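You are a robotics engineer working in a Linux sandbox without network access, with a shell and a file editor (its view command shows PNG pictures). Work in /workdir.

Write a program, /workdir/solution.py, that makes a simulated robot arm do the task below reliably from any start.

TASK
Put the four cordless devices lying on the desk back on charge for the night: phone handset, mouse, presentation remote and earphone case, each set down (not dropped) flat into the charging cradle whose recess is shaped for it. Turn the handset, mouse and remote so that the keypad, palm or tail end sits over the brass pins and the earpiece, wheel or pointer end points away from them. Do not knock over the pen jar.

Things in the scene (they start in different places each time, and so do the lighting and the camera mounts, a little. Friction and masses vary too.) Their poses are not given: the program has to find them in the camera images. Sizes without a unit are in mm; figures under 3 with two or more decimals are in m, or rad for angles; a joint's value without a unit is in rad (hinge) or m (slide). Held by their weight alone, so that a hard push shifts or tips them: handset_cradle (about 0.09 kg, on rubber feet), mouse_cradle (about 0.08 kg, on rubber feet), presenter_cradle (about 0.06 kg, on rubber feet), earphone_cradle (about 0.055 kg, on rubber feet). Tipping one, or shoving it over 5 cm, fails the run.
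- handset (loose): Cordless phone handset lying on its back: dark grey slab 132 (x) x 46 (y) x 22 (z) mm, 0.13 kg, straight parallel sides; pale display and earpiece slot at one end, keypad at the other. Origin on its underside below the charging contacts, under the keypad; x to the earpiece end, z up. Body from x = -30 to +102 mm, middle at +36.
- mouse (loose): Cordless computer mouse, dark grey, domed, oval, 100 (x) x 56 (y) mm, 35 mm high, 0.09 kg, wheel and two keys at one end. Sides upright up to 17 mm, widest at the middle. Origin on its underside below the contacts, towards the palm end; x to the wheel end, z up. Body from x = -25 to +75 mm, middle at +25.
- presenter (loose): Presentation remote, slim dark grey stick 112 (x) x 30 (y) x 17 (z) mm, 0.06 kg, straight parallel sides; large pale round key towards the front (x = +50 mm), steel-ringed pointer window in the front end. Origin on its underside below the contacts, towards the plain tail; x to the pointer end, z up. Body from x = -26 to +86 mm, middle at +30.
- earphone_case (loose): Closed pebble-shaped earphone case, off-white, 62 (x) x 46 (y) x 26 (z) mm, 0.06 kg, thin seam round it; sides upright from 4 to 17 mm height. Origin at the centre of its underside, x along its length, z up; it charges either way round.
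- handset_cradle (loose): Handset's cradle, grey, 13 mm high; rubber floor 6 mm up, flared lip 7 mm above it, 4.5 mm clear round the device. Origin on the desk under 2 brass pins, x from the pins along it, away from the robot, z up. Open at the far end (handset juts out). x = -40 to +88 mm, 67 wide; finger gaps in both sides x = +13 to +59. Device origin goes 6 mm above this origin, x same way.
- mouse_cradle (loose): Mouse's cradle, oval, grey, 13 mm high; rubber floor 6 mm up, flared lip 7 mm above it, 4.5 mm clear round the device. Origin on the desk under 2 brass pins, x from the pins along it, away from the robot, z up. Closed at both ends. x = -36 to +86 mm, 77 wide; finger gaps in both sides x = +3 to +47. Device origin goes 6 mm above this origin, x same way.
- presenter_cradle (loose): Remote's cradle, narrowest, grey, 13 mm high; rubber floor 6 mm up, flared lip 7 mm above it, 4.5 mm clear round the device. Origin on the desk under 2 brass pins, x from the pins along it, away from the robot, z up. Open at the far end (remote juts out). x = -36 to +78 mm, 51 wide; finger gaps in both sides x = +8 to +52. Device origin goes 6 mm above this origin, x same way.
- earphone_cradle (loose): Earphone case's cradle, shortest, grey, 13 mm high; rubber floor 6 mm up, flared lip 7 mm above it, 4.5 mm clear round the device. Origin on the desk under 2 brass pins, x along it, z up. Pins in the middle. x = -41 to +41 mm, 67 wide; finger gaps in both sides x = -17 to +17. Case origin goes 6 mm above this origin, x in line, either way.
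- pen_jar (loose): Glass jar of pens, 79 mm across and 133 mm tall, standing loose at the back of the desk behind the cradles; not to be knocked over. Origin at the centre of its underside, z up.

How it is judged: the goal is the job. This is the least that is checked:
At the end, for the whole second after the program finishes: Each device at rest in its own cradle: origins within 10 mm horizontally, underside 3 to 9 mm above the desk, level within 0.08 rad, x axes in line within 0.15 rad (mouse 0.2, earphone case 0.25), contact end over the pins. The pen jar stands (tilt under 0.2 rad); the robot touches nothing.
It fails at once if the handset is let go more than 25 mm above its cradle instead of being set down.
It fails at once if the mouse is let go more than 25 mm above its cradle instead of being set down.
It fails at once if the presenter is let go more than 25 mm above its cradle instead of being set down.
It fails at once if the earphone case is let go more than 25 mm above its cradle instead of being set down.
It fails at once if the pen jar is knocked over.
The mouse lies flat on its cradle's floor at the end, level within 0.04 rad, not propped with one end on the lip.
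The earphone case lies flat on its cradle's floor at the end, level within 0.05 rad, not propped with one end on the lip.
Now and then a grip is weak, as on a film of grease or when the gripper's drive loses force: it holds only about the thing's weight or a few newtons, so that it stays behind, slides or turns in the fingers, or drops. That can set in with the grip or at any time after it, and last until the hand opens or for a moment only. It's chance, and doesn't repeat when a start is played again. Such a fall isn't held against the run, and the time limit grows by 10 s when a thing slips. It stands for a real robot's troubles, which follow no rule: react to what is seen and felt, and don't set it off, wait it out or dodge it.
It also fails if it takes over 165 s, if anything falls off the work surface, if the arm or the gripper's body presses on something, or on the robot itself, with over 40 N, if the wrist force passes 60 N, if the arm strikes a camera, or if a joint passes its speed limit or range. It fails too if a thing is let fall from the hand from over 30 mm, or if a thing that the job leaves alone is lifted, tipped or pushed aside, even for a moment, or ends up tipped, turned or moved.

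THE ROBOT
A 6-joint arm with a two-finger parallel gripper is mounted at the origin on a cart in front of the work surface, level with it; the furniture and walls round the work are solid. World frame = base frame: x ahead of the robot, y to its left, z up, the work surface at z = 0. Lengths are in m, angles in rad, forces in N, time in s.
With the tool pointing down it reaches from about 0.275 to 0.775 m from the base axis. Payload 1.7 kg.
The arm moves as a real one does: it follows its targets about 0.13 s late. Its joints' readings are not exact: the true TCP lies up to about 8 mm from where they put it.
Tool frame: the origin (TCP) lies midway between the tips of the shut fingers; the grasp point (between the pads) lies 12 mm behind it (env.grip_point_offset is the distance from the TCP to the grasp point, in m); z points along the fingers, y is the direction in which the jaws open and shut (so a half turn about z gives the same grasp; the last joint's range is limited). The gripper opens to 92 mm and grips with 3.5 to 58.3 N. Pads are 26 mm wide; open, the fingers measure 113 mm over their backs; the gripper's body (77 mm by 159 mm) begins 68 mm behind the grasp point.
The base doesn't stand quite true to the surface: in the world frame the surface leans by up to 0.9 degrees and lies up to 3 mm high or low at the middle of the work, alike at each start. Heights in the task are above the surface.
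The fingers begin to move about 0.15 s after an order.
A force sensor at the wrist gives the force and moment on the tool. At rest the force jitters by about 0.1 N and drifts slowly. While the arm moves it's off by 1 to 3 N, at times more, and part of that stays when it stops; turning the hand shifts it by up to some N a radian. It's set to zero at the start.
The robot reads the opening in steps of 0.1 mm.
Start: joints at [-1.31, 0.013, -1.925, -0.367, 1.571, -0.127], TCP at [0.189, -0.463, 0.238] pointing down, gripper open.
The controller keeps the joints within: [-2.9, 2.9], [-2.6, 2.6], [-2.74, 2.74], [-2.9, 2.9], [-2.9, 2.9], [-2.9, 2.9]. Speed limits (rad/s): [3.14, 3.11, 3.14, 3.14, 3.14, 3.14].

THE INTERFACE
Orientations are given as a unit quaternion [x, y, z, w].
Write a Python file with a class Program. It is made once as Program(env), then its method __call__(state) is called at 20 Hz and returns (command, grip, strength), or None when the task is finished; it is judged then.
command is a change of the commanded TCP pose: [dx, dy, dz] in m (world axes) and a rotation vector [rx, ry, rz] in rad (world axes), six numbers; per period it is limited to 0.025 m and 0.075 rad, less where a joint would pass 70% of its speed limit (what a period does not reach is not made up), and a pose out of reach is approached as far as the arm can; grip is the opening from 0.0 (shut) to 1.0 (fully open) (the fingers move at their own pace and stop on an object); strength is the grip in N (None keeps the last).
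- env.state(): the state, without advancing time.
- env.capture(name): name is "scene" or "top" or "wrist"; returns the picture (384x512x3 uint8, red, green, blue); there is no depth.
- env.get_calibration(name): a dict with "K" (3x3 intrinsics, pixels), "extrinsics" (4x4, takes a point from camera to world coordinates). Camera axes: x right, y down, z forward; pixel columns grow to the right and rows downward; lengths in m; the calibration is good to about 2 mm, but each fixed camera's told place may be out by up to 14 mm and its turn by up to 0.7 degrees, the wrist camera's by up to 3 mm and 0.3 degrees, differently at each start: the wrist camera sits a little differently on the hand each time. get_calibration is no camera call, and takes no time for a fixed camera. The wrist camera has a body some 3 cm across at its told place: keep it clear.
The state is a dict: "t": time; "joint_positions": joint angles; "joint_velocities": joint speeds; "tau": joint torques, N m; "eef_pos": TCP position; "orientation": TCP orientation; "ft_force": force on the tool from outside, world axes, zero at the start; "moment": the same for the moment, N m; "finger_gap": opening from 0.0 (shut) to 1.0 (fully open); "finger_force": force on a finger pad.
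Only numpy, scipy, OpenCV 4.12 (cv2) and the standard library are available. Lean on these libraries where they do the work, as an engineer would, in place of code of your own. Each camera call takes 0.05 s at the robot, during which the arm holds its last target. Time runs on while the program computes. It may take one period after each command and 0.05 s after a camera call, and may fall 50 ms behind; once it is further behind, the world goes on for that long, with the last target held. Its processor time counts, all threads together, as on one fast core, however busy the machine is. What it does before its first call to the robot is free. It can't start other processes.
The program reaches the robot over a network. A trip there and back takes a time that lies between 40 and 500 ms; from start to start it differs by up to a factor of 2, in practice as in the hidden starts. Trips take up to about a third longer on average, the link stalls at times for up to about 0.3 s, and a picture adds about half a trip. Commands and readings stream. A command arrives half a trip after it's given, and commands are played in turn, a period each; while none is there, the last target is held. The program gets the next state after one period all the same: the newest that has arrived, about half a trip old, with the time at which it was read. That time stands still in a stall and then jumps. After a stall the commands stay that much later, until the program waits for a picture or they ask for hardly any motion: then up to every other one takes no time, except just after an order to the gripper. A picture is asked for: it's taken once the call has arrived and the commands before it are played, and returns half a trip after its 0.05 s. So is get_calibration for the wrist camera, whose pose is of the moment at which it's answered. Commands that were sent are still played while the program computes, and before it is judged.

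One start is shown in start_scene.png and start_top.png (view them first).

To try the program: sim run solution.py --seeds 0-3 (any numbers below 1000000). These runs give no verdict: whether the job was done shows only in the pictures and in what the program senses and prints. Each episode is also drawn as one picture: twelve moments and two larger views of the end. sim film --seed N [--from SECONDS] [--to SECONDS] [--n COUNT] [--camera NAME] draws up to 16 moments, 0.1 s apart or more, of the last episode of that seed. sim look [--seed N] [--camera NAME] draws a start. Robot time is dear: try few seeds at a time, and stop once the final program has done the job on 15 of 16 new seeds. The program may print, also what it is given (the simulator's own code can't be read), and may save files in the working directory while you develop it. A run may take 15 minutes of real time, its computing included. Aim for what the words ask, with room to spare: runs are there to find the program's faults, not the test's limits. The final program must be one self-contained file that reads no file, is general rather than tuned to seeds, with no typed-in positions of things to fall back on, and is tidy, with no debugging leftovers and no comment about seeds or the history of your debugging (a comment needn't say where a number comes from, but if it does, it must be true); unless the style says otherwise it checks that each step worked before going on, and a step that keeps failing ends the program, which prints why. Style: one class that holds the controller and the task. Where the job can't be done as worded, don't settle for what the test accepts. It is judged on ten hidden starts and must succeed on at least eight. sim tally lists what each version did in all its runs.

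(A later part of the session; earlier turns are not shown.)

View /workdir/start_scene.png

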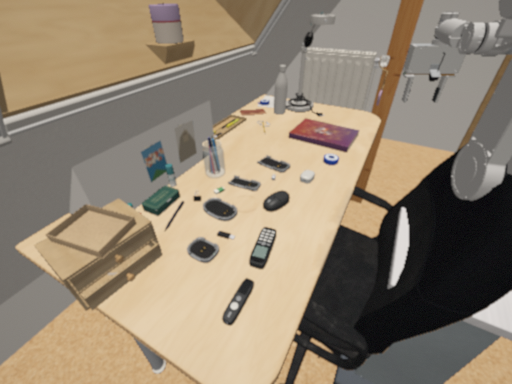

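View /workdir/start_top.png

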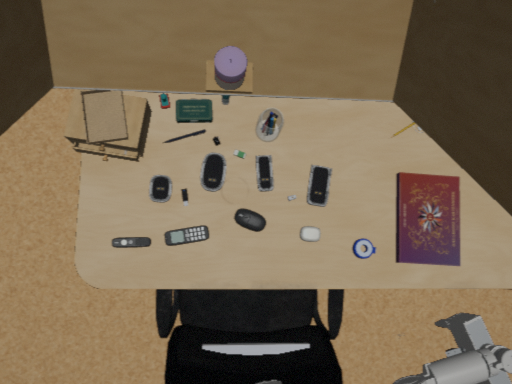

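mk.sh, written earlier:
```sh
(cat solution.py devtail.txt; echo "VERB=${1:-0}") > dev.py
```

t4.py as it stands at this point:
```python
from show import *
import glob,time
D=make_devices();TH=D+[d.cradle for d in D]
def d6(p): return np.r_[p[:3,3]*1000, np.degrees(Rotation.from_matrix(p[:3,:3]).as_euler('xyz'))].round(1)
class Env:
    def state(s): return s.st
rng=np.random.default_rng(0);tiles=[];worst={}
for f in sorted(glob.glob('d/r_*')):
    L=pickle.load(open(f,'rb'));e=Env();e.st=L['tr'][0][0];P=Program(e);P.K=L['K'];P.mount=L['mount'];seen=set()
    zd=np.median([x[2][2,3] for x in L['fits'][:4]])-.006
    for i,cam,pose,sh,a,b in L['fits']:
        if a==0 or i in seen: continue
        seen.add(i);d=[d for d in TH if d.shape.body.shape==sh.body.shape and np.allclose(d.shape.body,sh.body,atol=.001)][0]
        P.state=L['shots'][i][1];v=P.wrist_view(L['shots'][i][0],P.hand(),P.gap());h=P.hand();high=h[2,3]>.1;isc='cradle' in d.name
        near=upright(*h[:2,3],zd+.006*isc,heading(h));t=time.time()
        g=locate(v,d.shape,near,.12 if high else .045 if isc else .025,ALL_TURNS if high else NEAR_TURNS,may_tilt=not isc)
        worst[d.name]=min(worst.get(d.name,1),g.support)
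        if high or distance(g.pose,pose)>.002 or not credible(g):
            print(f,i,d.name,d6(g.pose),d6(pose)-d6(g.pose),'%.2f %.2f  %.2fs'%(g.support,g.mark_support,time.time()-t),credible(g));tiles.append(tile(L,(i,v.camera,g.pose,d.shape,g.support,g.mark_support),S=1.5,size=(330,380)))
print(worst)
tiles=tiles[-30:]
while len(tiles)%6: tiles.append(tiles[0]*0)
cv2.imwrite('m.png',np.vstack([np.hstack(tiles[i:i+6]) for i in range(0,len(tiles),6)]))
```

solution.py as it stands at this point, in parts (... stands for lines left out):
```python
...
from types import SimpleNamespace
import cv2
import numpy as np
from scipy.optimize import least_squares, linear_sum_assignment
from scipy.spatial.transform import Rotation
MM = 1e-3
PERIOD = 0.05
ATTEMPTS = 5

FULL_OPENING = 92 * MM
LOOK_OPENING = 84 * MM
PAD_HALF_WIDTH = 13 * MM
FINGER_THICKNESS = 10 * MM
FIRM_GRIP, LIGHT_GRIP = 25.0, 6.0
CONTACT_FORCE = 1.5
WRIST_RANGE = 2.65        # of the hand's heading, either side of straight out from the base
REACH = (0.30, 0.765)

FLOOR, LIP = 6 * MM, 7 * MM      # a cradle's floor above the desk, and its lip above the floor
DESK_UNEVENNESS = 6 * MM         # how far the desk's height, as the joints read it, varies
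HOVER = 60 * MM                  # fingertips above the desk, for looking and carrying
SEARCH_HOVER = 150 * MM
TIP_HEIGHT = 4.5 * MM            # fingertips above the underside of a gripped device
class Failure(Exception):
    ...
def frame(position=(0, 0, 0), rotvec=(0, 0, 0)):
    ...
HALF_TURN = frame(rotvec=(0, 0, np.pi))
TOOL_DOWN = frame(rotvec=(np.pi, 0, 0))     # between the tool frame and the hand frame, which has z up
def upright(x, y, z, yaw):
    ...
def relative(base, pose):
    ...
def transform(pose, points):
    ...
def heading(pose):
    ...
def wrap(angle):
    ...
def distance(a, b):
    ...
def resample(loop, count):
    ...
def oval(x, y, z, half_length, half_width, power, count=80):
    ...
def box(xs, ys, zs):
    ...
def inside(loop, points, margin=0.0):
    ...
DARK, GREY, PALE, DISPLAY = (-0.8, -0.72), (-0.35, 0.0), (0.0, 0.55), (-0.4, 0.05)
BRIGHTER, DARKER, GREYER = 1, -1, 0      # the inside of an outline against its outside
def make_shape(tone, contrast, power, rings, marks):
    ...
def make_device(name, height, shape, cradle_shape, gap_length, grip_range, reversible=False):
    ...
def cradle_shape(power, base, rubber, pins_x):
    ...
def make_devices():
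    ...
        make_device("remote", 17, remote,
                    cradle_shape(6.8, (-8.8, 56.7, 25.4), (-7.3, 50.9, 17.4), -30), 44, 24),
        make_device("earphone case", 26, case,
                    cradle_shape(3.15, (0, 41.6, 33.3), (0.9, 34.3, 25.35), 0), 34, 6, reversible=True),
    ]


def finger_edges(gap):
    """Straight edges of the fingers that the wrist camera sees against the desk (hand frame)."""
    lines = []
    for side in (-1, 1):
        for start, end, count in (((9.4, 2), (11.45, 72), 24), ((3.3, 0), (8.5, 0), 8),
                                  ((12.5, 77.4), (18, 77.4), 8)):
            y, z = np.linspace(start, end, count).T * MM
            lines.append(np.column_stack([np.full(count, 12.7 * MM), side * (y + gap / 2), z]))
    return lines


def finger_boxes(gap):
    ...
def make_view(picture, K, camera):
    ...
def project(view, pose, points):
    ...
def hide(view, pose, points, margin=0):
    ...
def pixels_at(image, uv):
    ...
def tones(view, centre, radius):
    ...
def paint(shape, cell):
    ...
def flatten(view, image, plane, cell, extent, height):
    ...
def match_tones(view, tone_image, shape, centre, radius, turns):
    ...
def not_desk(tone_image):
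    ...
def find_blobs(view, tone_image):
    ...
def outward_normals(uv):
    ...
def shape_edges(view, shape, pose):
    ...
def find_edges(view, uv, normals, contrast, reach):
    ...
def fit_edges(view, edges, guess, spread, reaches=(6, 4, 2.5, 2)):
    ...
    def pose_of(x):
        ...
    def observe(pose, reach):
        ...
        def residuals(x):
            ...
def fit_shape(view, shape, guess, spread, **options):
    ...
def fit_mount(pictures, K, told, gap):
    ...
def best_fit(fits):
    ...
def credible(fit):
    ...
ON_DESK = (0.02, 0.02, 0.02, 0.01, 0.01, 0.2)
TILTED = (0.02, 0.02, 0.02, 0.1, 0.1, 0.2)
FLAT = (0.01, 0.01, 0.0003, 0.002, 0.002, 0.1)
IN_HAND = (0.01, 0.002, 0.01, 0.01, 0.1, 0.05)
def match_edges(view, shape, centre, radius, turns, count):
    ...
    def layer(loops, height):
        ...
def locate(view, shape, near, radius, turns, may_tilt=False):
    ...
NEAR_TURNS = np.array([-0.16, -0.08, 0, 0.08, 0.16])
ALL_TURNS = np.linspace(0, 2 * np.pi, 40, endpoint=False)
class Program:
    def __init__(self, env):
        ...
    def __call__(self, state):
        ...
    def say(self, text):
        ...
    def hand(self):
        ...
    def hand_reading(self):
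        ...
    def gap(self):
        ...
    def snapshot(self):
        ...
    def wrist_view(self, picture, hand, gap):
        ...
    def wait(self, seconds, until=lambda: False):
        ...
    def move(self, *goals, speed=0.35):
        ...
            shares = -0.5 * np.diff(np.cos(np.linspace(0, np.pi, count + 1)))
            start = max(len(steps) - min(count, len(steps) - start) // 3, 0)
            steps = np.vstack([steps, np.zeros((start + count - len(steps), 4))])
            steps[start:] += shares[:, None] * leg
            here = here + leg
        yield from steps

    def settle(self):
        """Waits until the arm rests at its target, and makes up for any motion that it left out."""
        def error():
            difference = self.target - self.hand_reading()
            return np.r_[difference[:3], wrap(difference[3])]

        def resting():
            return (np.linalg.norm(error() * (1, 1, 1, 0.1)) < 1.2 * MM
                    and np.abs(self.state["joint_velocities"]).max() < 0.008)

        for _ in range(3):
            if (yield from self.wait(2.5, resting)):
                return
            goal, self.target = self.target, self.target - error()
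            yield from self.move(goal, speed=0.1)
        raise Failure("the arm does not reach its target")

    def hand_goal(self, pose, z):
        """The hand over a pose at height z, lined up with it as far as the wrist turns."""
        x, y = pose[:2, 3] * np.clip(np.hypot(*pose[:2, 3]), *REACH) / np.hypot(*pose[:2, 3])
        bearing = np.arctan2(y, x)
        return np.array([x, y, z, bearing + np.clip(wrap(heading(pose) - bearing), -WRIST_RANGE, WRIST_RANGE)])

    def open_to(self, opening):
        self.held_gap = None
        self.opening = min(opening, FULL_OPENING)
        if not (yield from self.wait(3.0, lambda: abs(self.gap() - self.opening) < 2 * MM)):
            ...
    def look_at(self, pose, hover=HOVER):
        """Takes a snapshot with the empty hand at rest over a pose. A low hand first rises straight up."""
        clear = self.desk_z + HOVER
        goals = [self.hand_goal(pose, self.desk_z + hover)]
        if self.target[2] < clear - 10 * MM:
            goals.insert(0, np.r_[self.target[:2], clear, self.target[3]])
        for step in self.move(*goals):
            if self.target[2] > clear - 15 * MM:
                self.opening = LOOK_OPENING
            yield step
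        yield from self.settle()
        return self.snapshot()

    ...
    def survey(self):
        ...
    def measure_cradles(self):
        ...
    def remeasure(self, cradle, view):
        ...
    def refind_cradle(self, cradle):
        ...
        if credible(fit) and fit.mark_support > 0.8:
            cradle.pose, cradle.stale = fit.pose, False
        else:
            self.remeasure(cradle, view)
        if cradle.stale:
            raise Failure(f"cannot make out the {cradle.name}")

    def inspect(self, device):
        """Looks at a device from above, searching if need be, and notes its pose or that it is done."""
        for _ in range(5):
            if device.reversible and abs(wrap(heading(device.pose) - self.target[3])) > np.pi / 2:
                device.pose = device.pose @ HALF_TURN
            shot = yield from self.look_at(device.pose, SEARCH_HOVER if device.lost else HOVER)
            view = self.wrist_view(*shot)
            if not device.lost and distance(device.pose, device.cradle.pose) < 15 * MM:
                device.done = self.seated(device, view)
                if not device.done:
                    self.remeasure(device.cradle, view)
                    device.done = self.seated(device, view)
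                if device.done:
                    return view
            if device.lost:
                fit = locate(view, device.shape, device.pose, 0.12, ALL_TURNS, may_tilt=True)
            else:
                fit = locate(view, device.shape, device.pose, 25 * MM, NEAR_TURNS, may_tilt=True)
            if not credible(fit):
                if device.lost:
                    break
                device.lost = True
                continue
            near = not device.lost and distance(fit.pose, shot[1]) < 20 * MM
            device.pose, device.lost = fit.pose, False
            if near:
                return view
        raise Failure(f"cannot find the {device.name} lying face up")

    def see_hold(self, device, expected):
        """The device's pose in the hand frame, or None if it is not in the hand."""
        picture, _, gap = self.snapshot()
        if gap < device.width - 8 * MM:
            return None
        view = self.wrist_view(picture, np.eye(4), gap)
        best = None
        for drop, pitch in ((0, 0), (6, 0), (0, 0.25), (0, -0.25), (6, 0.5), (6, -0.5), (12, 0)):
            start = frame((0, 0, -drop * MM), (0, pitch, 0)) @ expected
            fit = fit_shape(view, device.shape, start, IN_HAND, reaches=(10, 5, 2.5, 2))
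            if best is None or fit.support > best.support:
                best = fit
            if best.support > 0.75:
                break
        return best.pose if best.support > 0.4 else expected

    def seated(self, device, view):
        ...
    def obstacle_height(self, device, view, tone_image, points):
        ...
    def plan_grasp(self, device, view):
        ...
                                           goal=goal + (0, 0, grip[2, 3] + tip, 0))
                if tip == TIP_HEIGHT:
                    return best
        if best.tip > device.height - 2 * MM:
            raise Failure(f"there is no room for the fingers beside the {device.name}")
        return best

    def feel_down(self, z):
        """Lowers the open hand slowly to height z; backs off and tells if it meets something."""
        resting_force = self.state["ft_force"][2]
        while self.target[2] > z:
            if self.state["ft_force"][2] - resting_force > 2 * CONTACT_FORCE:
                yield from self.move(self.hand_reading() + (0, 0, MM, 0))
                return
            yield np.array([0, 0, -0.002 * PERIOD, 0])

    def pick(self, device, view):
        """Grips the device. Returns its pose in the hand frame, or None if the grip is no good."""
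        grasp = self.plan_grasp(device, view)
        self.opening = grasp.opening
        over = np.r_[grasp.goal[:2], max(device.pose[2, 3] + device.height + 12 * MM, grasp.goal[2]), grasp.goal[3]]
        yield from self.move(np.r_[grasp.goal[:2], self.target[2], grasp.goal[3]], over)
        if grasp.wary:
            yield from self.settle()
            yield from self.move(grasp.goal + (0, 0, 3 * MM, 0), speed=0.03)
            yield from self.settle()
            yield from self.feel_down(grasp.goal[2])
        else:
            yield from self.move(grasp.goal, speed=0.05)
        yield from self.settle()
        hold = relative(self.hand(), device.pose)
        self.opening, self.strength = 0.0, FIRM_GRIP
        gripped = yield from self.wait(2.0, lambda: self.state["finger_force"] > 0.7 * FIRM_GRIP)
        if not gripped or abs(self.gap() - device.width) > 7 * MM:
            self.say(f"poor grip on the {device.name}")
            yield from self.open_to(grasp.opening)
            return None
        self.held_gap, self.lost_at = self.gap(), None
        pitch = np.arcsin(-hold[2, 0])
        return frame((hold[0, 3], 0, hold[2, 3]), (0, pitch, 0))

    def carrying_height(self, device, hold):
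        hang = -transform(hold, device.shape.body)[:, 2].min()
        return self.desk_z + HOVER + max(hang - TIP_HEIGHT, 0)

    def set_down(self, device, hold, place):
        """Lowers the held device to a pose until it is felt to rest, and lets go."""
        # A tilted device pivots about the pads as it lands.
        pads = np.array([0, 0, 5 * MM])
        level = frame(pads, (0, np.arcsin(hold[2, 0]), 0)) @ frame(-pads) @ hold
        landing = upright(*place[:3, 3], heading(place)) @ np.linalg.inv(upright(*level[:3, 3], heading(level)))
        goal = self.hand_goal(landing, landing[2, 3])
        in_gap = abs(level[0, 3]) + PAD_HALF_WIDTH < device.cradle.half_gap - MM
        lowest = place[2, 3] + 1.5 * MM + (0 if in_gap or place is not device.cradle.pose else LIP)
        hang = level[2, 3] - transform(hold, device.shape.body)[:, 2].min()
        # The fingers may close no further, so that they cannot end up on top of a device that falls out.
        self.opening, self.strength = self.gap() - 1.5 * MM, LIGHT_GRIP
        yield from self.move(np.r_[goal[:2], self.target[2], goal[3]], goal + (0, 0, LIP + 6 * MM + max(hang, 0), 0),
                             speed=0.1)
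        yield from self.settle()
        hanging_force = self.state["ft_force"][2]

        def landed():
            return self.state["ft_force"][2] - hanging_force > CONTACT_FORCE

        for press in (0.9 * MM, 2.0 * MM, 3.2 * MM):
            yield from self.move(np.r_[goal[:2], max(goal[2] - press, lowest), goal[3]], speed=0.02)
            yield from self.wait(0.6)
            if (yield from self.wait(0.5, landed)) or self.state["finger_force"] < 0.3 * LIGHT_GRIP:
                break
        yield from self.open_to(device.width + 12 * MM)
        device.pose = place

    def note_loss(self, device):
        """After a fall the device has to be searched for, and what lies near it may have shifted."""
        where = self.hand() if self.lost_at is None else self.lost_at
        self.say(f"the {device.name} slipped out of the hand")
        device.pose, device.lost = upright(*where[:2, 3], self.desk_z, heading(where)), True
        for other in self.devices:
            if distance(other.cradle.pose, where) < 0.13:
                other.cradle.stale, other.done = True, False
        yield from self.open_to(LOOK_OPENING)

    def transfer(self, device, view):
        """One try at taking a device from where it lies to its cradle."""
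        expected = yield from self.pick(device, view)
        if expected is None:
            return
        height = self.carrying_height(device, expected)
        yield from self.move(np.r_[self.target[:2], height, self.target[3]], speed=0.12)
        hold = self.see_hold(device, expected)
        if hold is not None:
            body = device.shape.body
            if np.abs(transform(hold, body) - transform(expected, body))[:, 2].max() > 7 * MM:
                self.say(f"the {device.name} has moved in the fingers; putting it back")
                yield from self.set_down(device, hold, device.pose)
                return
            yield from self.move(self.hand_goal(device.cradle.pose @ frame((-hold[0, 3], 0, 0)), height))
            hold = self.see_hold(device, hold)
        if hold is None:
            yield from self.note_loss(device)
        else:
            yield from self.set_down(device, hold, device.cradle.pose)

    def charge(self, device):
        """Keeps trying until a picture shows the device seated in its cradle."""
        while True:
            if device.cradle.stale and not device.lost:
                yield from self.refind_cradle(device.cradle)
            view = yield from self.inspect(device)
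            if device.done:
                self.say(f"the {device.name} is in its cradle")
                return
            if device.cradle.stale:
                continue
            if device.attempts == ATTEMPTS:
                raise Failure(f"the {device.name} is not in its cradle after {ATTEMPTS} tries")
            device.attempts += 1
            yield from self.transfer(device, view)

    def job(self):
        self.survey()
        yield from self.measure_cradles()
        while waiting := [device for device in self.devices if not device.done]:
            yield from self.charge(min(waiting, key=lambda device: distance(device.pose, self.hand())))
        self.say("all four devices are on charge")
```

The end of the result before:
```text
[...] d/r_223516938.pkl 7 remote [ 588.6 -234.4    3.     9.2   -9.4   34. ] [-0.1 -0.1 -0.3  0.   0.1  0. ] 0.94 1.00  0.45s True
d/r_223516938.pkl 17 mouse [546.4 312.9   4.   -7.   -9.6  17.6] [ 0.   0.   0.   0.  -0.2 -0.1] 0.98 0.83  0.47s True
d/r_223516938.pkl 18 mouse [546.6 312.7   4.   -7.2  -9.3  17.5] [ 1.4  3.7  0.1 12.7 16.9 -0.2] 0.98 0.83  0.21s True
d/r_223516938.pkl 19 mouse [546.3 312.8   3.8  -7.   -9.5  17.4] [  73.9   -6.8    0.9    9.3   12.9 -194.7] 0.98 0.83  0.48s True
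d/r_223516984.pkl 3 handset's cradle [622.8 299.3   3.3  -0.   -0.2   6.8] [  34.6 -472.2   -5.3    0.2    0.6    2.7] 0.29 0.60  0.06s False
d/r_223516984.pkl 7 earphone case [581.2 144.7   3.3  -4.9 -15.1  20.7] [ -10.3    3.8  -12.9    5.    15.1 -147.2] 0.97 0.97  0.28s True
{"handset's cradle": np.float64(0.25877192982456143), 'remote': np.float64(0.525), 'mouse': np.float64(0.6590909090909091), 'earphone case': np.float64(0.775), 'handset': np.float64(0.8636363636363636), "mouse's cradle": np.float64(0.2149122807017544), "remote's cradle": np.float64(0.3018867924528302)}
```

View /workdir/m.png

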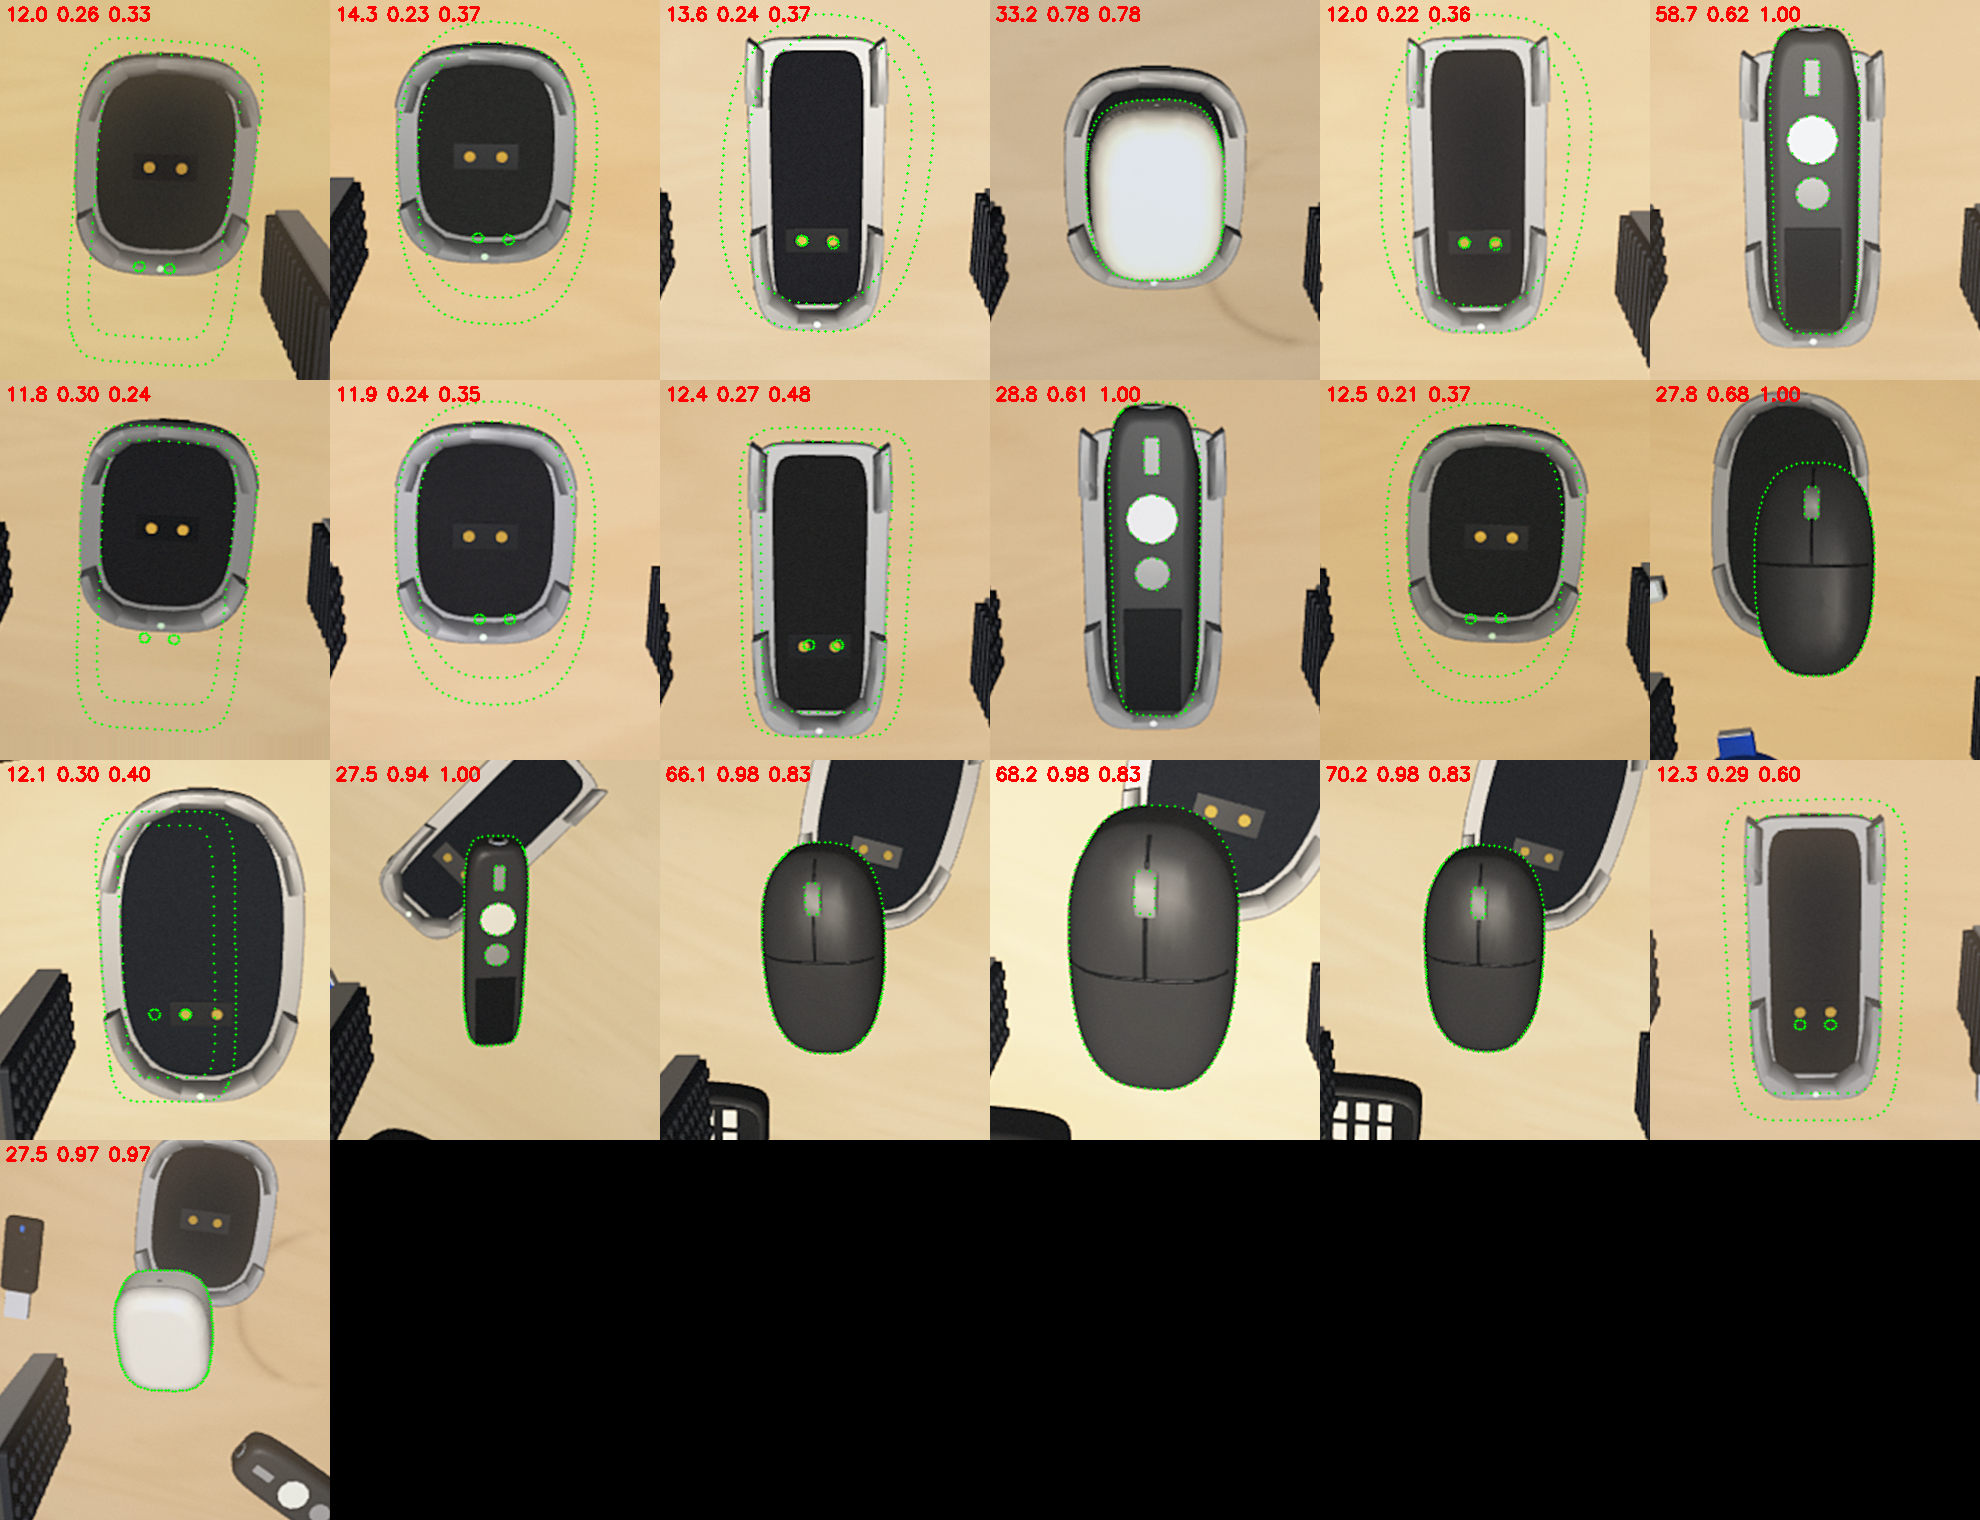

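```bash
cd /workdir; python3 - <<'E'
s=open('solution.py').read()
def rep(a,b):
    global s
    assert a in s,a
    s=s.replace(a,b)
def sub(a,b,new):
    global s
    i=s.index(a);j=s.index(b,i);s=s[:i]+new+s[j:]
rep("CONTACT_FORCE = 1.5\n","CONTACT_FORCE, BLOCKED_FORCE = 1.5, 7.0\n")
sub("    def settle(","    def hand_goal",'''    def settle(self):
        """Waits until the arm rests at its target. Returns False if something is in its way."""
        def error():
            difference = self.target - self.hand_reading()
            return np.r_[difference[:3], wrap(difference[3])]

        def blocked():
            return self.state["ft_force"][2] > BLOCKED_FORCE

        def resting():
            return (np.linalg.norm(error() * (1, 1, 1, 0.1)) < 1.2 * MM
                    and np.abs(self.state["joint_velocities"]).max() < 0.008)

        for _ in range(3):
            if (yield from self.wait(3.0, lambda: resting() or blocked())):
                return not blocked()
            # The arm's controller has left out some of the motion, so that part is asked for again.
            goal, self.target = self.target, self.target - error()
            yield from self.move(goal, speed=0.1)
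        raise Failure("the arm does not reach its target")

''')
rep('''        yield from self.settle()
        return self.snapshot()
''','''        if not (yield from self.settle()):
            raise Failure("the hand has run into something")
        return self.snapshot()
''')
sub("    def inspect(","    def see_hold",'''    def search_for(self, device):
        """Looks for a device from higher up, round the place where it was last known to be."""
        for turn in (0, 1.2, -1.2):
            view = self.wrist_view(*(yield from self.look_at(device.pose @ upright(0, 0, 0, turn), SEARCH_HOVER)))
            fit = locate(view, device.shape, upright(*device.pose[:2, 3], self.desk_z, 0), 0.13, ALL_TURNS,
                         may_tilt=True)
            if credible(fit):
                device.pose, device.lost = fit.pose, False
                return
        raise Failure(f"cannot find the {device.name} lying face up")

    def inspect(self, device):
        """Looks at a device from straight above, and notes its pose, or that it is done, or lost."""
        for _ in range(3):
            if device.reversible and abs(wrap(heading(device.pose) - self.target[3])) > np.pi / 2:
                device.pose = device.pose @ HALF_TURN
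            view = self.wrist_view(*(yield from self.look_at(device.pose)))
            if distance(device.pose, device.cradle.pose) < 15 * MM:
                device.done = self.seated(device, view)
                if device.done:
                    break
            fit = locate(view, device.shape, device.pose, 25 * MM, NEAR_TURNS, may_tilt=True)
            if not credible(fit):
                device.lost = True
                break
            device.pose = fit.pose
            if distance(device.pose, device.cradle.pose) < 30 * MM:
                self.remeasure(device.cradle, view)
                device.done = self.seated(device, view)
            if device.done or distance(device.pose, self.hand()) < 20 * MM:
                break
        return view

''')
sub("    def feel_down(","    def carrying_height",'''    def feel_down(self, z):
        """Lowers the open hand slowly to height z, or to just above what it meets on the way."""
        resting_force = self.state["ft_force"][2]
        while self.target[2] > z:
            if self.state["ft_force"][2] - resting_force > CONTACT_FORCE:
                yield from self.move(np.r_[self.target[:2], self.hand_reading()[2] + MM, self.target[3]])
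                return
            yield np.array([0, 0, -0.0015 * PERIOD, 0])

    def pick(self, device, view):
        """Grips the device. Returns its pose in the hand frame, or None if the grip is no good."""
        grasp = self.plan_grasp(device, view)
        self.opening = grasp.opening
        over = max(device.pose[2, 3] + device.height + 12 * MM, grasp.goal[2])
        yield from self.move(*(np.r_[grasp.goal[:2], z, grasp.goal[3]] for z in (self.target[2], over)))
        if grasp.wary:
            yield from self.settle()
            yield from self.move(grasp.goal + (0, 0, 2.5 * MM, 0), speed=0.03)
            if (yield from self.settle()):
                yield from self.feel_down(grasp.goal[2])
        else:
            yield from self.move(grasp.goal, speed=0.05)
        if not (yield from self.settle()):
            self.say(f"the fingers met something beside the {device.name}")
            return None
        hold = relative(self.hand(), device.pose)
        self.opening, self.strength = 0.0, FIRM_GRIP
        gripped = yield from self.wait(2.0, lambda: self.state["finger_force"] > 0.7 * FIRM_GRIP)
        if not gripped or abs(self.gap() - device.width) > 7 * MM:
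            self.say(f"poor grip on the {device.name}")
            yield from self.open_to(grasp.opening)
            return None
        self.held_gap, self.lost_at = self.gap(), None
        return frame((hold[0, 3], 0, hold[2, 3]), (0, -np.arcsin(hold[2, 0]), 0))

''')
sub("    def carrying_height","    def note_loss",'''    def set_down(self, device, hold, place, lowest):
        """Lowers the held device to a pose until it is felt to rest, and lets go.

        The fingertips go no lower than `lowest`.
        """
        # A tilted device pivots about the pads as it lands.
        pads = np.array([0, 0, 5 * MM])
        level = frame(pads, (0, np.arcsin(hold[2, 0]), 0)) @ frame(-pads) @ hold
        landing = upright(*place[:3, 3], heading(place)) @ np.linalg.inv(upright(*level[:3, 3], heading(level)))
        x, y, z, yaw = self.hand_goal(landing, landing[2, 3])
        gate = place[2, 3] + LIP + 6 * MM + overhang(device, hold)
        # The fingers may close no further, so that they cannot end up on top of a device that falls out.
        self.opening, self.strength = self.gap() - 1.5 * MM, LIGHT_GRIP
        yield from self.move((x, y, self.target[2], yaw), (x, y, max(gate, lowest), yaw), speed=0.1)
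        free = yield from self.settle()
        if not free or self.gap() < self.opening + 0.5 * MM:
            yield from self.note_loss(device)
            return
        hanging_force = self.state["ft_force"][2]
        for press in (0.9 * MM, 2.0 * MM, 3.2 * MM):
            yield from self.move((x, y, max(z - press, lowest), yaw), speed=0.02)
            yield from self.wait(0.6)
            if (yield from self.wait(0.5, lambda: self.state["ft_force"][2] - hanging_force > CONTACT_FORCE)):
                break
        else:
            self.say(f"the {device.name} was not felt to land")
        yield from self.open_to(device.width + 12 * MM)
        device.pose = place

''')
rep('''        yield from self.open_to(LOOK_OPENING)

    def transfer''','''        yield from self.open_to(device.width + 12 * MM)

    def transfer''')
sub("    def transfer","    def job",'''    def transfer(self, device, view):
        """One try at taking a device from where it lies to its cradle."""
        expected = yield from self.pick(device, view)
        if expected is None:
            return
        x, y, gripped_at, yaw = self.target
        height = self.desk_z + HOVER + max(overhang(device, expected) - TIP_HEIGHT, 0)
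        yield from self.move((x, y, height, yaw), speed=0.12)
        hold, seat = self.see_hold(device, expected), device.cradle.pose
        if hold is not None:
            if overhang(device, hold) > overhang(device, expected) + 6 * MM:
                self.say(f"the {device.name} has moved in the fingers; putting it back")
                yield from self.set_down(device, hold, device.pose, gripped_at)
                return
            yield from self.move(self.hand_goal(seat @ frame((-hold[0, 3], 0, 0)), height))
            hold = self.see_hold(device, hold)
        if hold is None:
            yield from self.note_loss(device)
            return
        in_gap = abs(hold[0, 3]) + PAD_HALF_WIDTH < device.cradle.half_gap - MM
        yield from self.set_down(device, hold, seat, seat[2, 3] + 1.5 * MM + (0 if in_gap else LIP))

    def charge(self, device):
        """Keeps trying until a picture shows the device seated in its cradle."""
        while True:
            if device.lost:
                yield from self.search_for(device)
            if device.cradle.stale:
                yield from self.refind_cradle(device.cradle)
            view = yield from self.inspect(device)
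            if device.done:
                self.say(f"the {device.name} is in its cradle")
                return
            if device.attempts == ATTEMPTS:
                raise Failure(f"the {device.name} is not in its cradle after {ATTEMPTS} tries")
            device.attempts += 1
            if not device.lost:
                yield from self.transfer(device, view)

''')
rep("def finger_edges(gap):",'''def overhang(device, hold):
    """How far below the fingertips a device reaches, given its pose in the hand frame."""
    return -transform(hold, device.shape.outline * (1, 1, 0))[:, 2].min()


def finger_edges(gap):''')
open('solution.py','w').write(s)
s=open('devtail.txt').read().replace("def set_down(s,d,h,p):","def set_down(s,d,h,p,lo):").replace("set_down(d,h,p)","set_down(d,h,p,lo)");open('devtail.txt','w').write(s)
s=open('inject.txt').read().replace("def set_down(s,d,h,p):","def set_down(s,d,h,p,lo):").replace("set_down(d,h,p)","set_down(d,h,p,lo)");open('inject.txt','w').write(s)
s=open('t4.py').read().replace("for i,cam,pose,sh,a,b in L['fits']:","for k,(i,cam,pose,sh,a,b) in enumerate(L['fits']):\n        if k<4: i=k");open('t4.py','w').write(s)
E
sh mk.sh 0; (cat dev.py inject.txt; echo "MODE='wide'") > devi.py; sim run devi.py --seeds 8-10;  (cat dev.py inject.txt; echo "MODE='near'") > devi.py; sim run devi.py --seeds 11-12
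```

```text
seed 8: ran (154.72 s, 7.77 s of it while the program computed)
  peaks (forces smoothed over 0.04 s; joint_speed as a share of its limit): {'wrist_N': 6.58, 'joint_speed': 0.47}
  printed:
          mount [ 1.37 -1.69 -1.09] [ 0.04 -0.15 -0.16] 1.0
       INJECT remote [-30.68  29.98   0.73]
      24.6 s  the remote slipped out of the hand
          locate [ 612.56 -161.78   -0.39  -27.14   -0.41   -9.48] sup 0.99 1.00  cpu 0.46
          locate [ 612.39 -162.08   -0.74  -28.8    -0.31   -9.57] sup 0.99 1.00  cpu 0.18
          hold 35.4 remote [ 0.1   0.   -4.8   0.   -0.36  0.  ] None 19.0 18.7
      35.4 s  the remote slipped out of the hand
          locate [ 611.42 -164.55    3.82   -1.52   -2.88   -0.88] sup 0.72 0.12  cpu 0.52
          locate [ 609.88 -151.84   -2.22   18.63    2.12   -1.73] sup 0.53 0.90  cpu 0.51
          locate [ 638.22 -205.39   -1.81    0.04    0.5    -9.27] sup 0.78 0.98  cpu 0.06
          locate [ 610.55 -168.18    1.34  -37.7    -0.35   -0.98] sup 0.96 1.00  cpu 0.23
          hold 50.6 remote [ 0.16  0.   -4.79  0.   -0.4   0.  ] None 20.7 21.7
      50.6 s  the remote slipped out of the hand
          locate [ 638.6  -206.99   -1.22    0.03    0.19   -7.69] sup 0.56 0.64  cpu 0.07
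          down remote contact-pred 0.69 lowest cmd -0.9 Fmax [3.19 1.31 6.39] grip 6.0 dur 3.8
          seat remote [ 0.37 -0.48  0.06] True sup 0.48 1.00
      68.3 s  the remote is in its cradle
       INJECT mouse [-26.45 -44.76  45.99]
      82.4 s  the mouse slipped out of the hand
          locate [594.28 258.02   6.81   9.87   0.78  48.44] sup 0.92 1.00  cpu 0.54
          locate [619.25 304.33   0.34  -0.07   0.06   2.28] sup 0.71 0.77  cpu 0.06
          locate [594.56 257.78   6.56   9.96   0.5   48.26] sup 0.97 0.83  cpu 0.24
          hold 94.7 mouse [ 0.56  0.   -4.6   0.    0.45  0.  ] [ 1.33 -0.37 -3.65  0.21 -2.89  1.16] 55.9 24.8
          down mouse contact-pred 5.51 lowest cmd -0.8 Fmax [3.54 2.71 6.37] grip 5.9 dur 3.8
          seat mouse [-1.1   1.41 -0.85] True sup 0.77 0.83
     102.7 s  the mouse is in its cradle
       INJECT handset [-19.29  -5.34  39.69]
     116.3 s  the handset slipped out of the hand
          locate [675.83 -23.32  -0.78   0.1    0.33  -2.84] sup 0.50 0.42  cpu 0.07
          seat handset [ 3.67 -3.89 -0.54] False sup 0.18 0.18
          down handset contact-pred -0.17 lowest cmd -0.9 Fmax [1.91 0.57 3.21] grip 6.0 dur 3.8
          seat handset [ 0.03 -0.13  0.08] True sup 0.90 1.00
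     135.5 s  the handset is in its cradle
          down earphone case contact-pred 0.54 lowest cmd -0.9 Fmax [3.41 0.59 6.14] grip 6.0 dur 3.7
          seat earphone case [ 0.43  0.12 -0.15] True sup 0.83 0.83
     152.9 s  the earphone case is in its cradle
     152.9 s  all four devices are on charge
    d/r_223703346.pkl
seed 9: ran (128.89 s, 5.8 s of it while the program computed)
  peaks (forces smoothed over 0.04 s; joint_speed as a share of its limit): {'wrist_N': 7.32, 'joint_speed': 0.57}
  printed:
          mount [ 1.1   0.74 -1.61] [-0.21 -0.07 -0.06] 1.0
          hold 20.0 earphone case [-0.27  0.   -4.95  0.    0.    0.  ] [-0.29  0.01 -5.51  0.03  1.52  0.01] 44.9 25.0
       INJECT earphone case [-16.56  -8.14  -5.75]
      24.7 s  the earphone case slipped out of the hand
          locate [634.55 141.83   1.69  -0.05   0.27  11.22] sup 0.56 0.42  cpu 0.06
          locate [618.27 130.32   5.59  -6.14   9.8    4.01] sup 0.92 0.92  cpu 0.16
          seat earphone case [-8.16 -3.91  2.64] False sup 0.18 0.18
          hold 36.8 earphone case [ 0.71 -0.2  -5.18 -0.28  9.22  0.18] [ 0.14 -0.01 -4.9  -0.18 15.21  1.13] 45.1 25.0
          down earphone case contact-pred 4.58 lowest cmd -1.3 Fmax [3.22 3.35 6.56] grip 6.0 dur 4.2
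          seat earphone case [ 0.12 -0.94  0.6 ] True sup 0.80 0.80
      43.3 s  the earphone case is in its cradle
       INJECT remote [-18.73 -11.62  -1.  ]
      54.6 s  the remote slipped out of the hand
          locate [602.94 285.7    8.87 -18.37   5.1    5.02] sup 0.77 1.00  cpu 0.59
          locate [622.01 298.35   6.78  -0.21  -0.1    6.75] sup 0.63 0.59  cpu 0.06
          locate [602.93 285.2    8.01 -19.58   5.08   4.98] sup 0.72 1.00  cpu 0.24
          seat remote [-7.43  0.98  0.35] False sup 0.32 0.05
          hold 65.7 remote [ 0.29  0.   -4.65  0.    5.03  0.  ] [ 0.92  0.19 -5.2  -0.11  1.44  0.29] 28.0 24.9
          down remote contact-pred 0.92 lowest cmd -0.9 Fmax [4.17 1.63 6.86] grip 6.0 dur 3.8
          seat remote [ 0.04  0.03 -0.01] True sup 0.74 1.00
      73.0 s  the remote is in its cradle
       INJECT mouse [-0.39  8.05 34.87]
      87.1 s  the mouse slipped out of the hand
          locate [671.98 -18.21   4.09   0.74  -4.13  25.12] sup 0.64 1.00  cpu 0.49
          locate [670.52 -32.41  -2.38   0.05   0.08   1.36] sup 0.28 0.20  cpu 0.08
          seat mouse [ 6.54  3.02 -1.91] False sup 0.35 0.00
          locate [671.24 -18.8    1.9    0.41  -0.52  25.03] sup 0.67 0.92  cpu 0.36
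          seat mouse [ 6.5   3.18 -2.62] False sup 0.36 0.00
          grasp mouse tip 6.7 open 74.0 True [ 0.06  0.05  6.66 -0.41  0.52 -0.  ]
          hold 102.9 mouse [ 0.07  0.   -7.76  0.   -0.52  0.  ] [ 1.    0.32 -5.32  0.45 -4.79 -0.02] 54.5 24.9
          down mouse contact-pred 3.67 lowest cmd -0.9 Fmax [4.86 0.58 7.18] grip 6.0 dur 4.1
          seat mouse [-0.01 -0.31 -0.24] True sup 0.64 0.83
     110.3 s  the mouse is in its cradle
          down handset contact-pred 0.25 lowest cmd -0.9 Fmax [4.56 1.43 6.79] grip 6.0 dur 3.9
          seat handset [ 0.04 -0.05 -0.01] True sup 0.91 1.00
     127.0 s  the handset is in its cradle
     127.0 s  all four devices are on charge
    d/r_223703405.pkl
seed 10: ran (154.07 s, 6.68 s of it while the program computed)
  peaks (forces smoothed over 0.04 s; joint_speed as a share of its limit): {'wrist_N': 21.58, 'joint_speed': 0.55}
  printed:
          mount [ 2.53 -2.    0.99] [-0.04  0.1   0.07] 1.0
       INJECT mouse [-56.18  40.57  38.14]
      26.0 s  the mouse slipped out of the hand
          locate [ 571.73 -139.32    3.52  -12.44  -10.54   41.6 ] sup 0.90 0.75  cpu 0.50
          locate [ 571.35 -140.06    2.24  -12.6    -8.32   41.52] sup 0.90 0.50  cpu 0.23
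          hold 37.9 mouse [ 0.23  0.   -4.88  0.   -8.33  0.  ] [  0.4    0.68  -4.82  -0.1  -10.2   -0.63] 55.5 24.9
          hold 39.3 mouse [  0.4    0.68  -4.82  -0.1  -10.2   -0.63] [ 1.62  0.14 -5.5  -0.47 -4.85 -1.56] 55.5 24.9
          down mouse contact-pred 8.47 lowest cmd -0.8 Fmax [2.74 3.6  6.34] grip 6.0 dur 3.9
          seat mouse [-1.88 -2.43  1.28] True sup 0.77 0.83
      46.1 s  the mouse is in its cradle
       INJECT remote [-17.66  30.75  21.93]
      58.1 s  the remote slipped out of the hand
          grasp remote tip 9.0 open 48.0 True [17.95  0.01  9.   -0.08 -0.34  0.  ]
          hold 71.7 remote [-18.1    0.    -9.89   0.     0.35   0.  ] None 0.4 0.0
      71.7 s  the remote slipped out of the hand
          grasp remote tip 9.0 open 48.0 True [17.94  0.01  9.   -0.07 -0.38  0.  ]
          hold 84.5 remote [-17.97   0.    -9.88   0.     0.36   0.  ] None 0.4 0.0
      84.5 s  the remote slipped out of the hand
          grasp remote tip 9.0 open 48.0 True [17.93  0.    9.   -0.02 -0.44  0.  ]
          down remote contact-pred 0.61 lowest cmd -0.5 Fmax [2.85 0.43 5.89] grip 6.0 dur 3.6
          seat remote [-0.29 -0.97  0.88] True sup 0.57 0.85
     104.5 s  the remote is in its cradle
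       INJECT handset [-2.53 22.18 21.43]
     118.5 s  the handset slipped out of the hand
          locate [664.69 154.45   6.     8.46  -3.26  16.72] sup 0.88 1.00  cpu 0.67
          locate [680.17 164.54  -2.73  -0.06  -0.04  16.66] sup 0.25 0.46  cpu 0.07
          locate [664.86 154.33   5.75   8.57  -3.17  16.78] sup 0.89 1.00  cpu 0.48
          seat handset [ 6.84 -3.06 -0.47] False sup 0.22 0.20
          hold 130.3 handset [ 1.05  0.   -4.03  0.   -3.32  0.  ] [ 0.18 -0.68 -5.19  1.64 -3.64  1.14] 45.2 24.7
          hold 131.5 handset [ 0.18 -0.68 -5.19  1.64 -3.64  1.14] [ 0.13  0.1  -5.22  3.97 -3.52  0.91] 45.2 24.7
          down handset contact-pred 4.85 lowest cmd -0.9 Fmax [1.72 3.16 6.03] grip 5.9 dur 4.1
          seat handset [-0.03  0.91 -0.1 ] True sup 0.89 1.00
     137.6 s  the handset is in its cradle
          hold 145.0 earphone case [-0.3   0.   -4.97  0.    0.03  0.  ] [-0.29 -0.05 -5.78  0.03  1.53  0.03] 44.9 25.0
          down earphone case contact-pred 0.96 lowest cmd -0.9 Fmax [3.84 1.74 7.24] grip 6.0 dur 3.5
          seat earphone case [ 0.39 -0.15  0.3 ] True sup 0.88 0.88
     152.2 s  the earphone case is in its cradle
     152.2 s  all four devices are on charge
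    d/r_223703495.pkl
seed 8 drawn, picture: /workdir/pics/film_27_8.png
seed 9 drawn, picture: /workdir/pics/film_27_9.png
seed 10 drawn, picture: /workdir/pics/film_27_10.png
3 run
seed 11: ran (114.46 s, 5.86 s of it while the program computed)
  peaks (forces smoothed over 0.04 s; joint_speed as a share of its limit): {'wrist_N': 8.87, 'joint_speed': 0.45}
  printed:
          mount [2.98 0.08 0.42] [ 0.03 -0.21 -0.09] 1.0
          hold 18.5 remote [ 0.31  0.   -4.89  0.    0.38  0.  ] None 0.4 0.0
      18.5 s  the remote slipped out of the hand
          down remote contact-pred 0.77 lowest cmd -0.9 Fmax [4.19 0.41 6.64] grip 6.0 dur 3.5
          seat remote [ 0.23 -0.61  0.24] True sup 0.50 1.00
      34.6 s  the remote is in its cradle
       INJECT mouse [10.11 -5.81  0.38]
          seat mouse [ 8.08 -2.55 -2.84] False sup 0.13 0.67
          locate [671.77 127.93  11.78   3.41  -6.51   1.2 ] sup 0.55 1.00  cpu 0.27
          seat mouse [ 6.66 -3.45 -2.07] False sup 0.11 0.83
          hold 52.3 mouse [ 0.39  0.   -4.66  0.   -6.57  0.  ] [ -3.06   0.59 -12.18  -0.46  -2.19   0.09] 53.9 25.0
          down mouse contact-pred 3.85 lowest cmd -1.0 Fmax [3.66 1.83 8.79] grip 6.0 dur 3.7
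          seat mouse [-1.8  -0.69 -0.47] True sup 0.64 0.83
      59.2 s  the mouse is in its cradle
          hold 66.4 earphone case [-0.28  0.   -4.9   0.    0.05  0.  ] [-0.36  0.03 -5.6   0.03  1.92  0.06] 44.9 25.0
       INJECT earphone case [13.74 -6.84  2.88]
          seat earphone case [ 5.87 -4.19 -2.3 ] False sup 0.40 0.40
          locate [603.59 304.76   4.13   8.52  -2.88   8.8 ] sup 0.86 0.86  cpu 0.18
          seat earphone case [5.76 2.27 1.16] False sup 0.38 0.38
          grasp earphone case tip 6.0 open 63.7 True [ 0.3   0.88  5.88 -8.54  2.85 -0.43]
          hold 79.4 earphone case [ 0.03  0.   -6.99  0.   -2.89  0.  ] [ 0.4   0.1  -6.99  0.18 -5.86 -0.38] 44.9 25.0
          down earphone case contact-pred 3.64 lowest cmd -0.9 Fmax [3.03 1.92 6.89] grip 6.0 dur 3.7
          seat earphone case [ 0.62  0.53 -0.97] True sup 0.90 0.90
      85.7 s  the earphone case is in its cradle
       INJECT handset [12.73  3.45  1.32]
          seat handset [1.84 2.94 2.24] False sup 0.57 0.65
          seat handset [1.58 3.09 2.47] False sup 0.56 0.65
          grasp handset tip 9.4 open 64.0 True [ 0.01 -0.02  9.42  0.12  0.07  0.  ]
          down handset contact-pred -0.06 lowest cmd -0.9 Fmax [3.12 0.98 4.88] grip 6.0 dur 3.7
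          seat handset [-0.08 -0.14  0.09] True sup 0.91 1.00
     112.6 s  the handset is in its cradle
     112.6 s  all four devices are on charge
    d/r_223877451.pkl
seed 12: ran (116.3 s, 4.79 s of it while the program computed)
  peaks (forces smoothed over 0.04 s; joint_speed as a share of its limit): {'wrist_N': 8.33, 'joint_speed': 0.51}
  printed:
          mount [-0.32 -0.24 -2.24] [ 0.02  0.12 -0.05] 1.0
       INJECT mouse [-8.45 -4.64  4.7 ]
          seat mouse [-7.24 -0.32 -0.95] False sup 0.20 0.75
          locate [ 619.75 -182.83    2.42   -0.69    4.28    7.78] sup 0.67 1.00  cpu 0.25
          seat mouse [-7.42 -0.59 -0.64] False sup 0.21 0.75
          grasp mouse tip 5.1 open 74.0 True [-0.38 -0.06  5.07  0.69 -4.28 -0.05]
          hold 37.1 mouse [-0.29  0.27 -5.96 -0.56  5.23  0.11] [-0.43  0.25 -7.86 -1.06  7.63 -0.35] 54.2 25.0
          down mouse contact-pred 4.75 lowest cmd -1.0 Fmax [3.88 0.56 8.45] grip 6.0 dur 4.3
          seat mouse [ 0.32 -1.44  0.84] True sup 0.63 0.83
      43.8 s  the mouse is in its cradle
       INJECT earphone case [ 4.29  3.77 -6.86]
          seat earphone case [ 4.27  0.82 -0.81] False sup 0.80 0.80
          locate [646.48 -29.36   5.83  -0.17   8.44   1.24] sup 0.88 0.88  cpu 0.19
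          seat earphone case [ 4.23  0.87 -0.79] False sup 0.79 0.79
          hold 63.3 earphone case [ 0.33  0.   -4.68  0.    8.39  0.  ] [ -1.76   0.1  -10.46   0.13   1.53   0.81] 44.7 25.0
          down earphone case contact-pred 0.87 lowest cmd -0.9 Fmax [4.39 0.46 7.01] grip 6.0 dur 3.7
          seat earphone case [-0.03 -0.24  0.03] True sup 0.84 0.84
      69.8 s  the earphone case is in its cradle
       INJECT remote [ 8.86 -2.64 -0.12]
          seat remote [ 8.99 -3.39  2.11] False sup 0.68 1.00
          locate [626.77 313.58  -0.85  -0.16  -0.35   8.25] sup 0.72 1.00  cpu 0.32
          seat remote [ 9.21 -3.36  2.12] False sup 0.68 1.00
          hold 89.4 remote [ 6.23  0.   -4.71  0.   -0.41  0.  ] [ 6.45  0.03 -2.83 -0.08  0.56 -0.12] 28.3 25.0
          down remote contact-pred 0.76 lowest cmd -1.0 Fmax [3.61 1.59 6.38] grip 6.0 dur 3.8
          seat remote [ 0.22 -0.1   0.18] True sup 0.48 1.00
      96.6 s  the remote is in its cradle
          down handset contact-pred -0.05 lowest cmd -0.9 Fmax [2.95 0.52 4.78] grip 6.0 dur 3.8
          seat handset [-0.14 -0.07  0.07] True sup 0.91 1.00
     114.4 s  the handset is in its cradle
     114.4 s  all four devices are on charge
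    d/r_223877455.pkl
seed 11 drawn, picture: /workdir/pics/film_29_11.png
seed 12 drawn, picture: /workdir/pics/film_29_12.png
2 run
```

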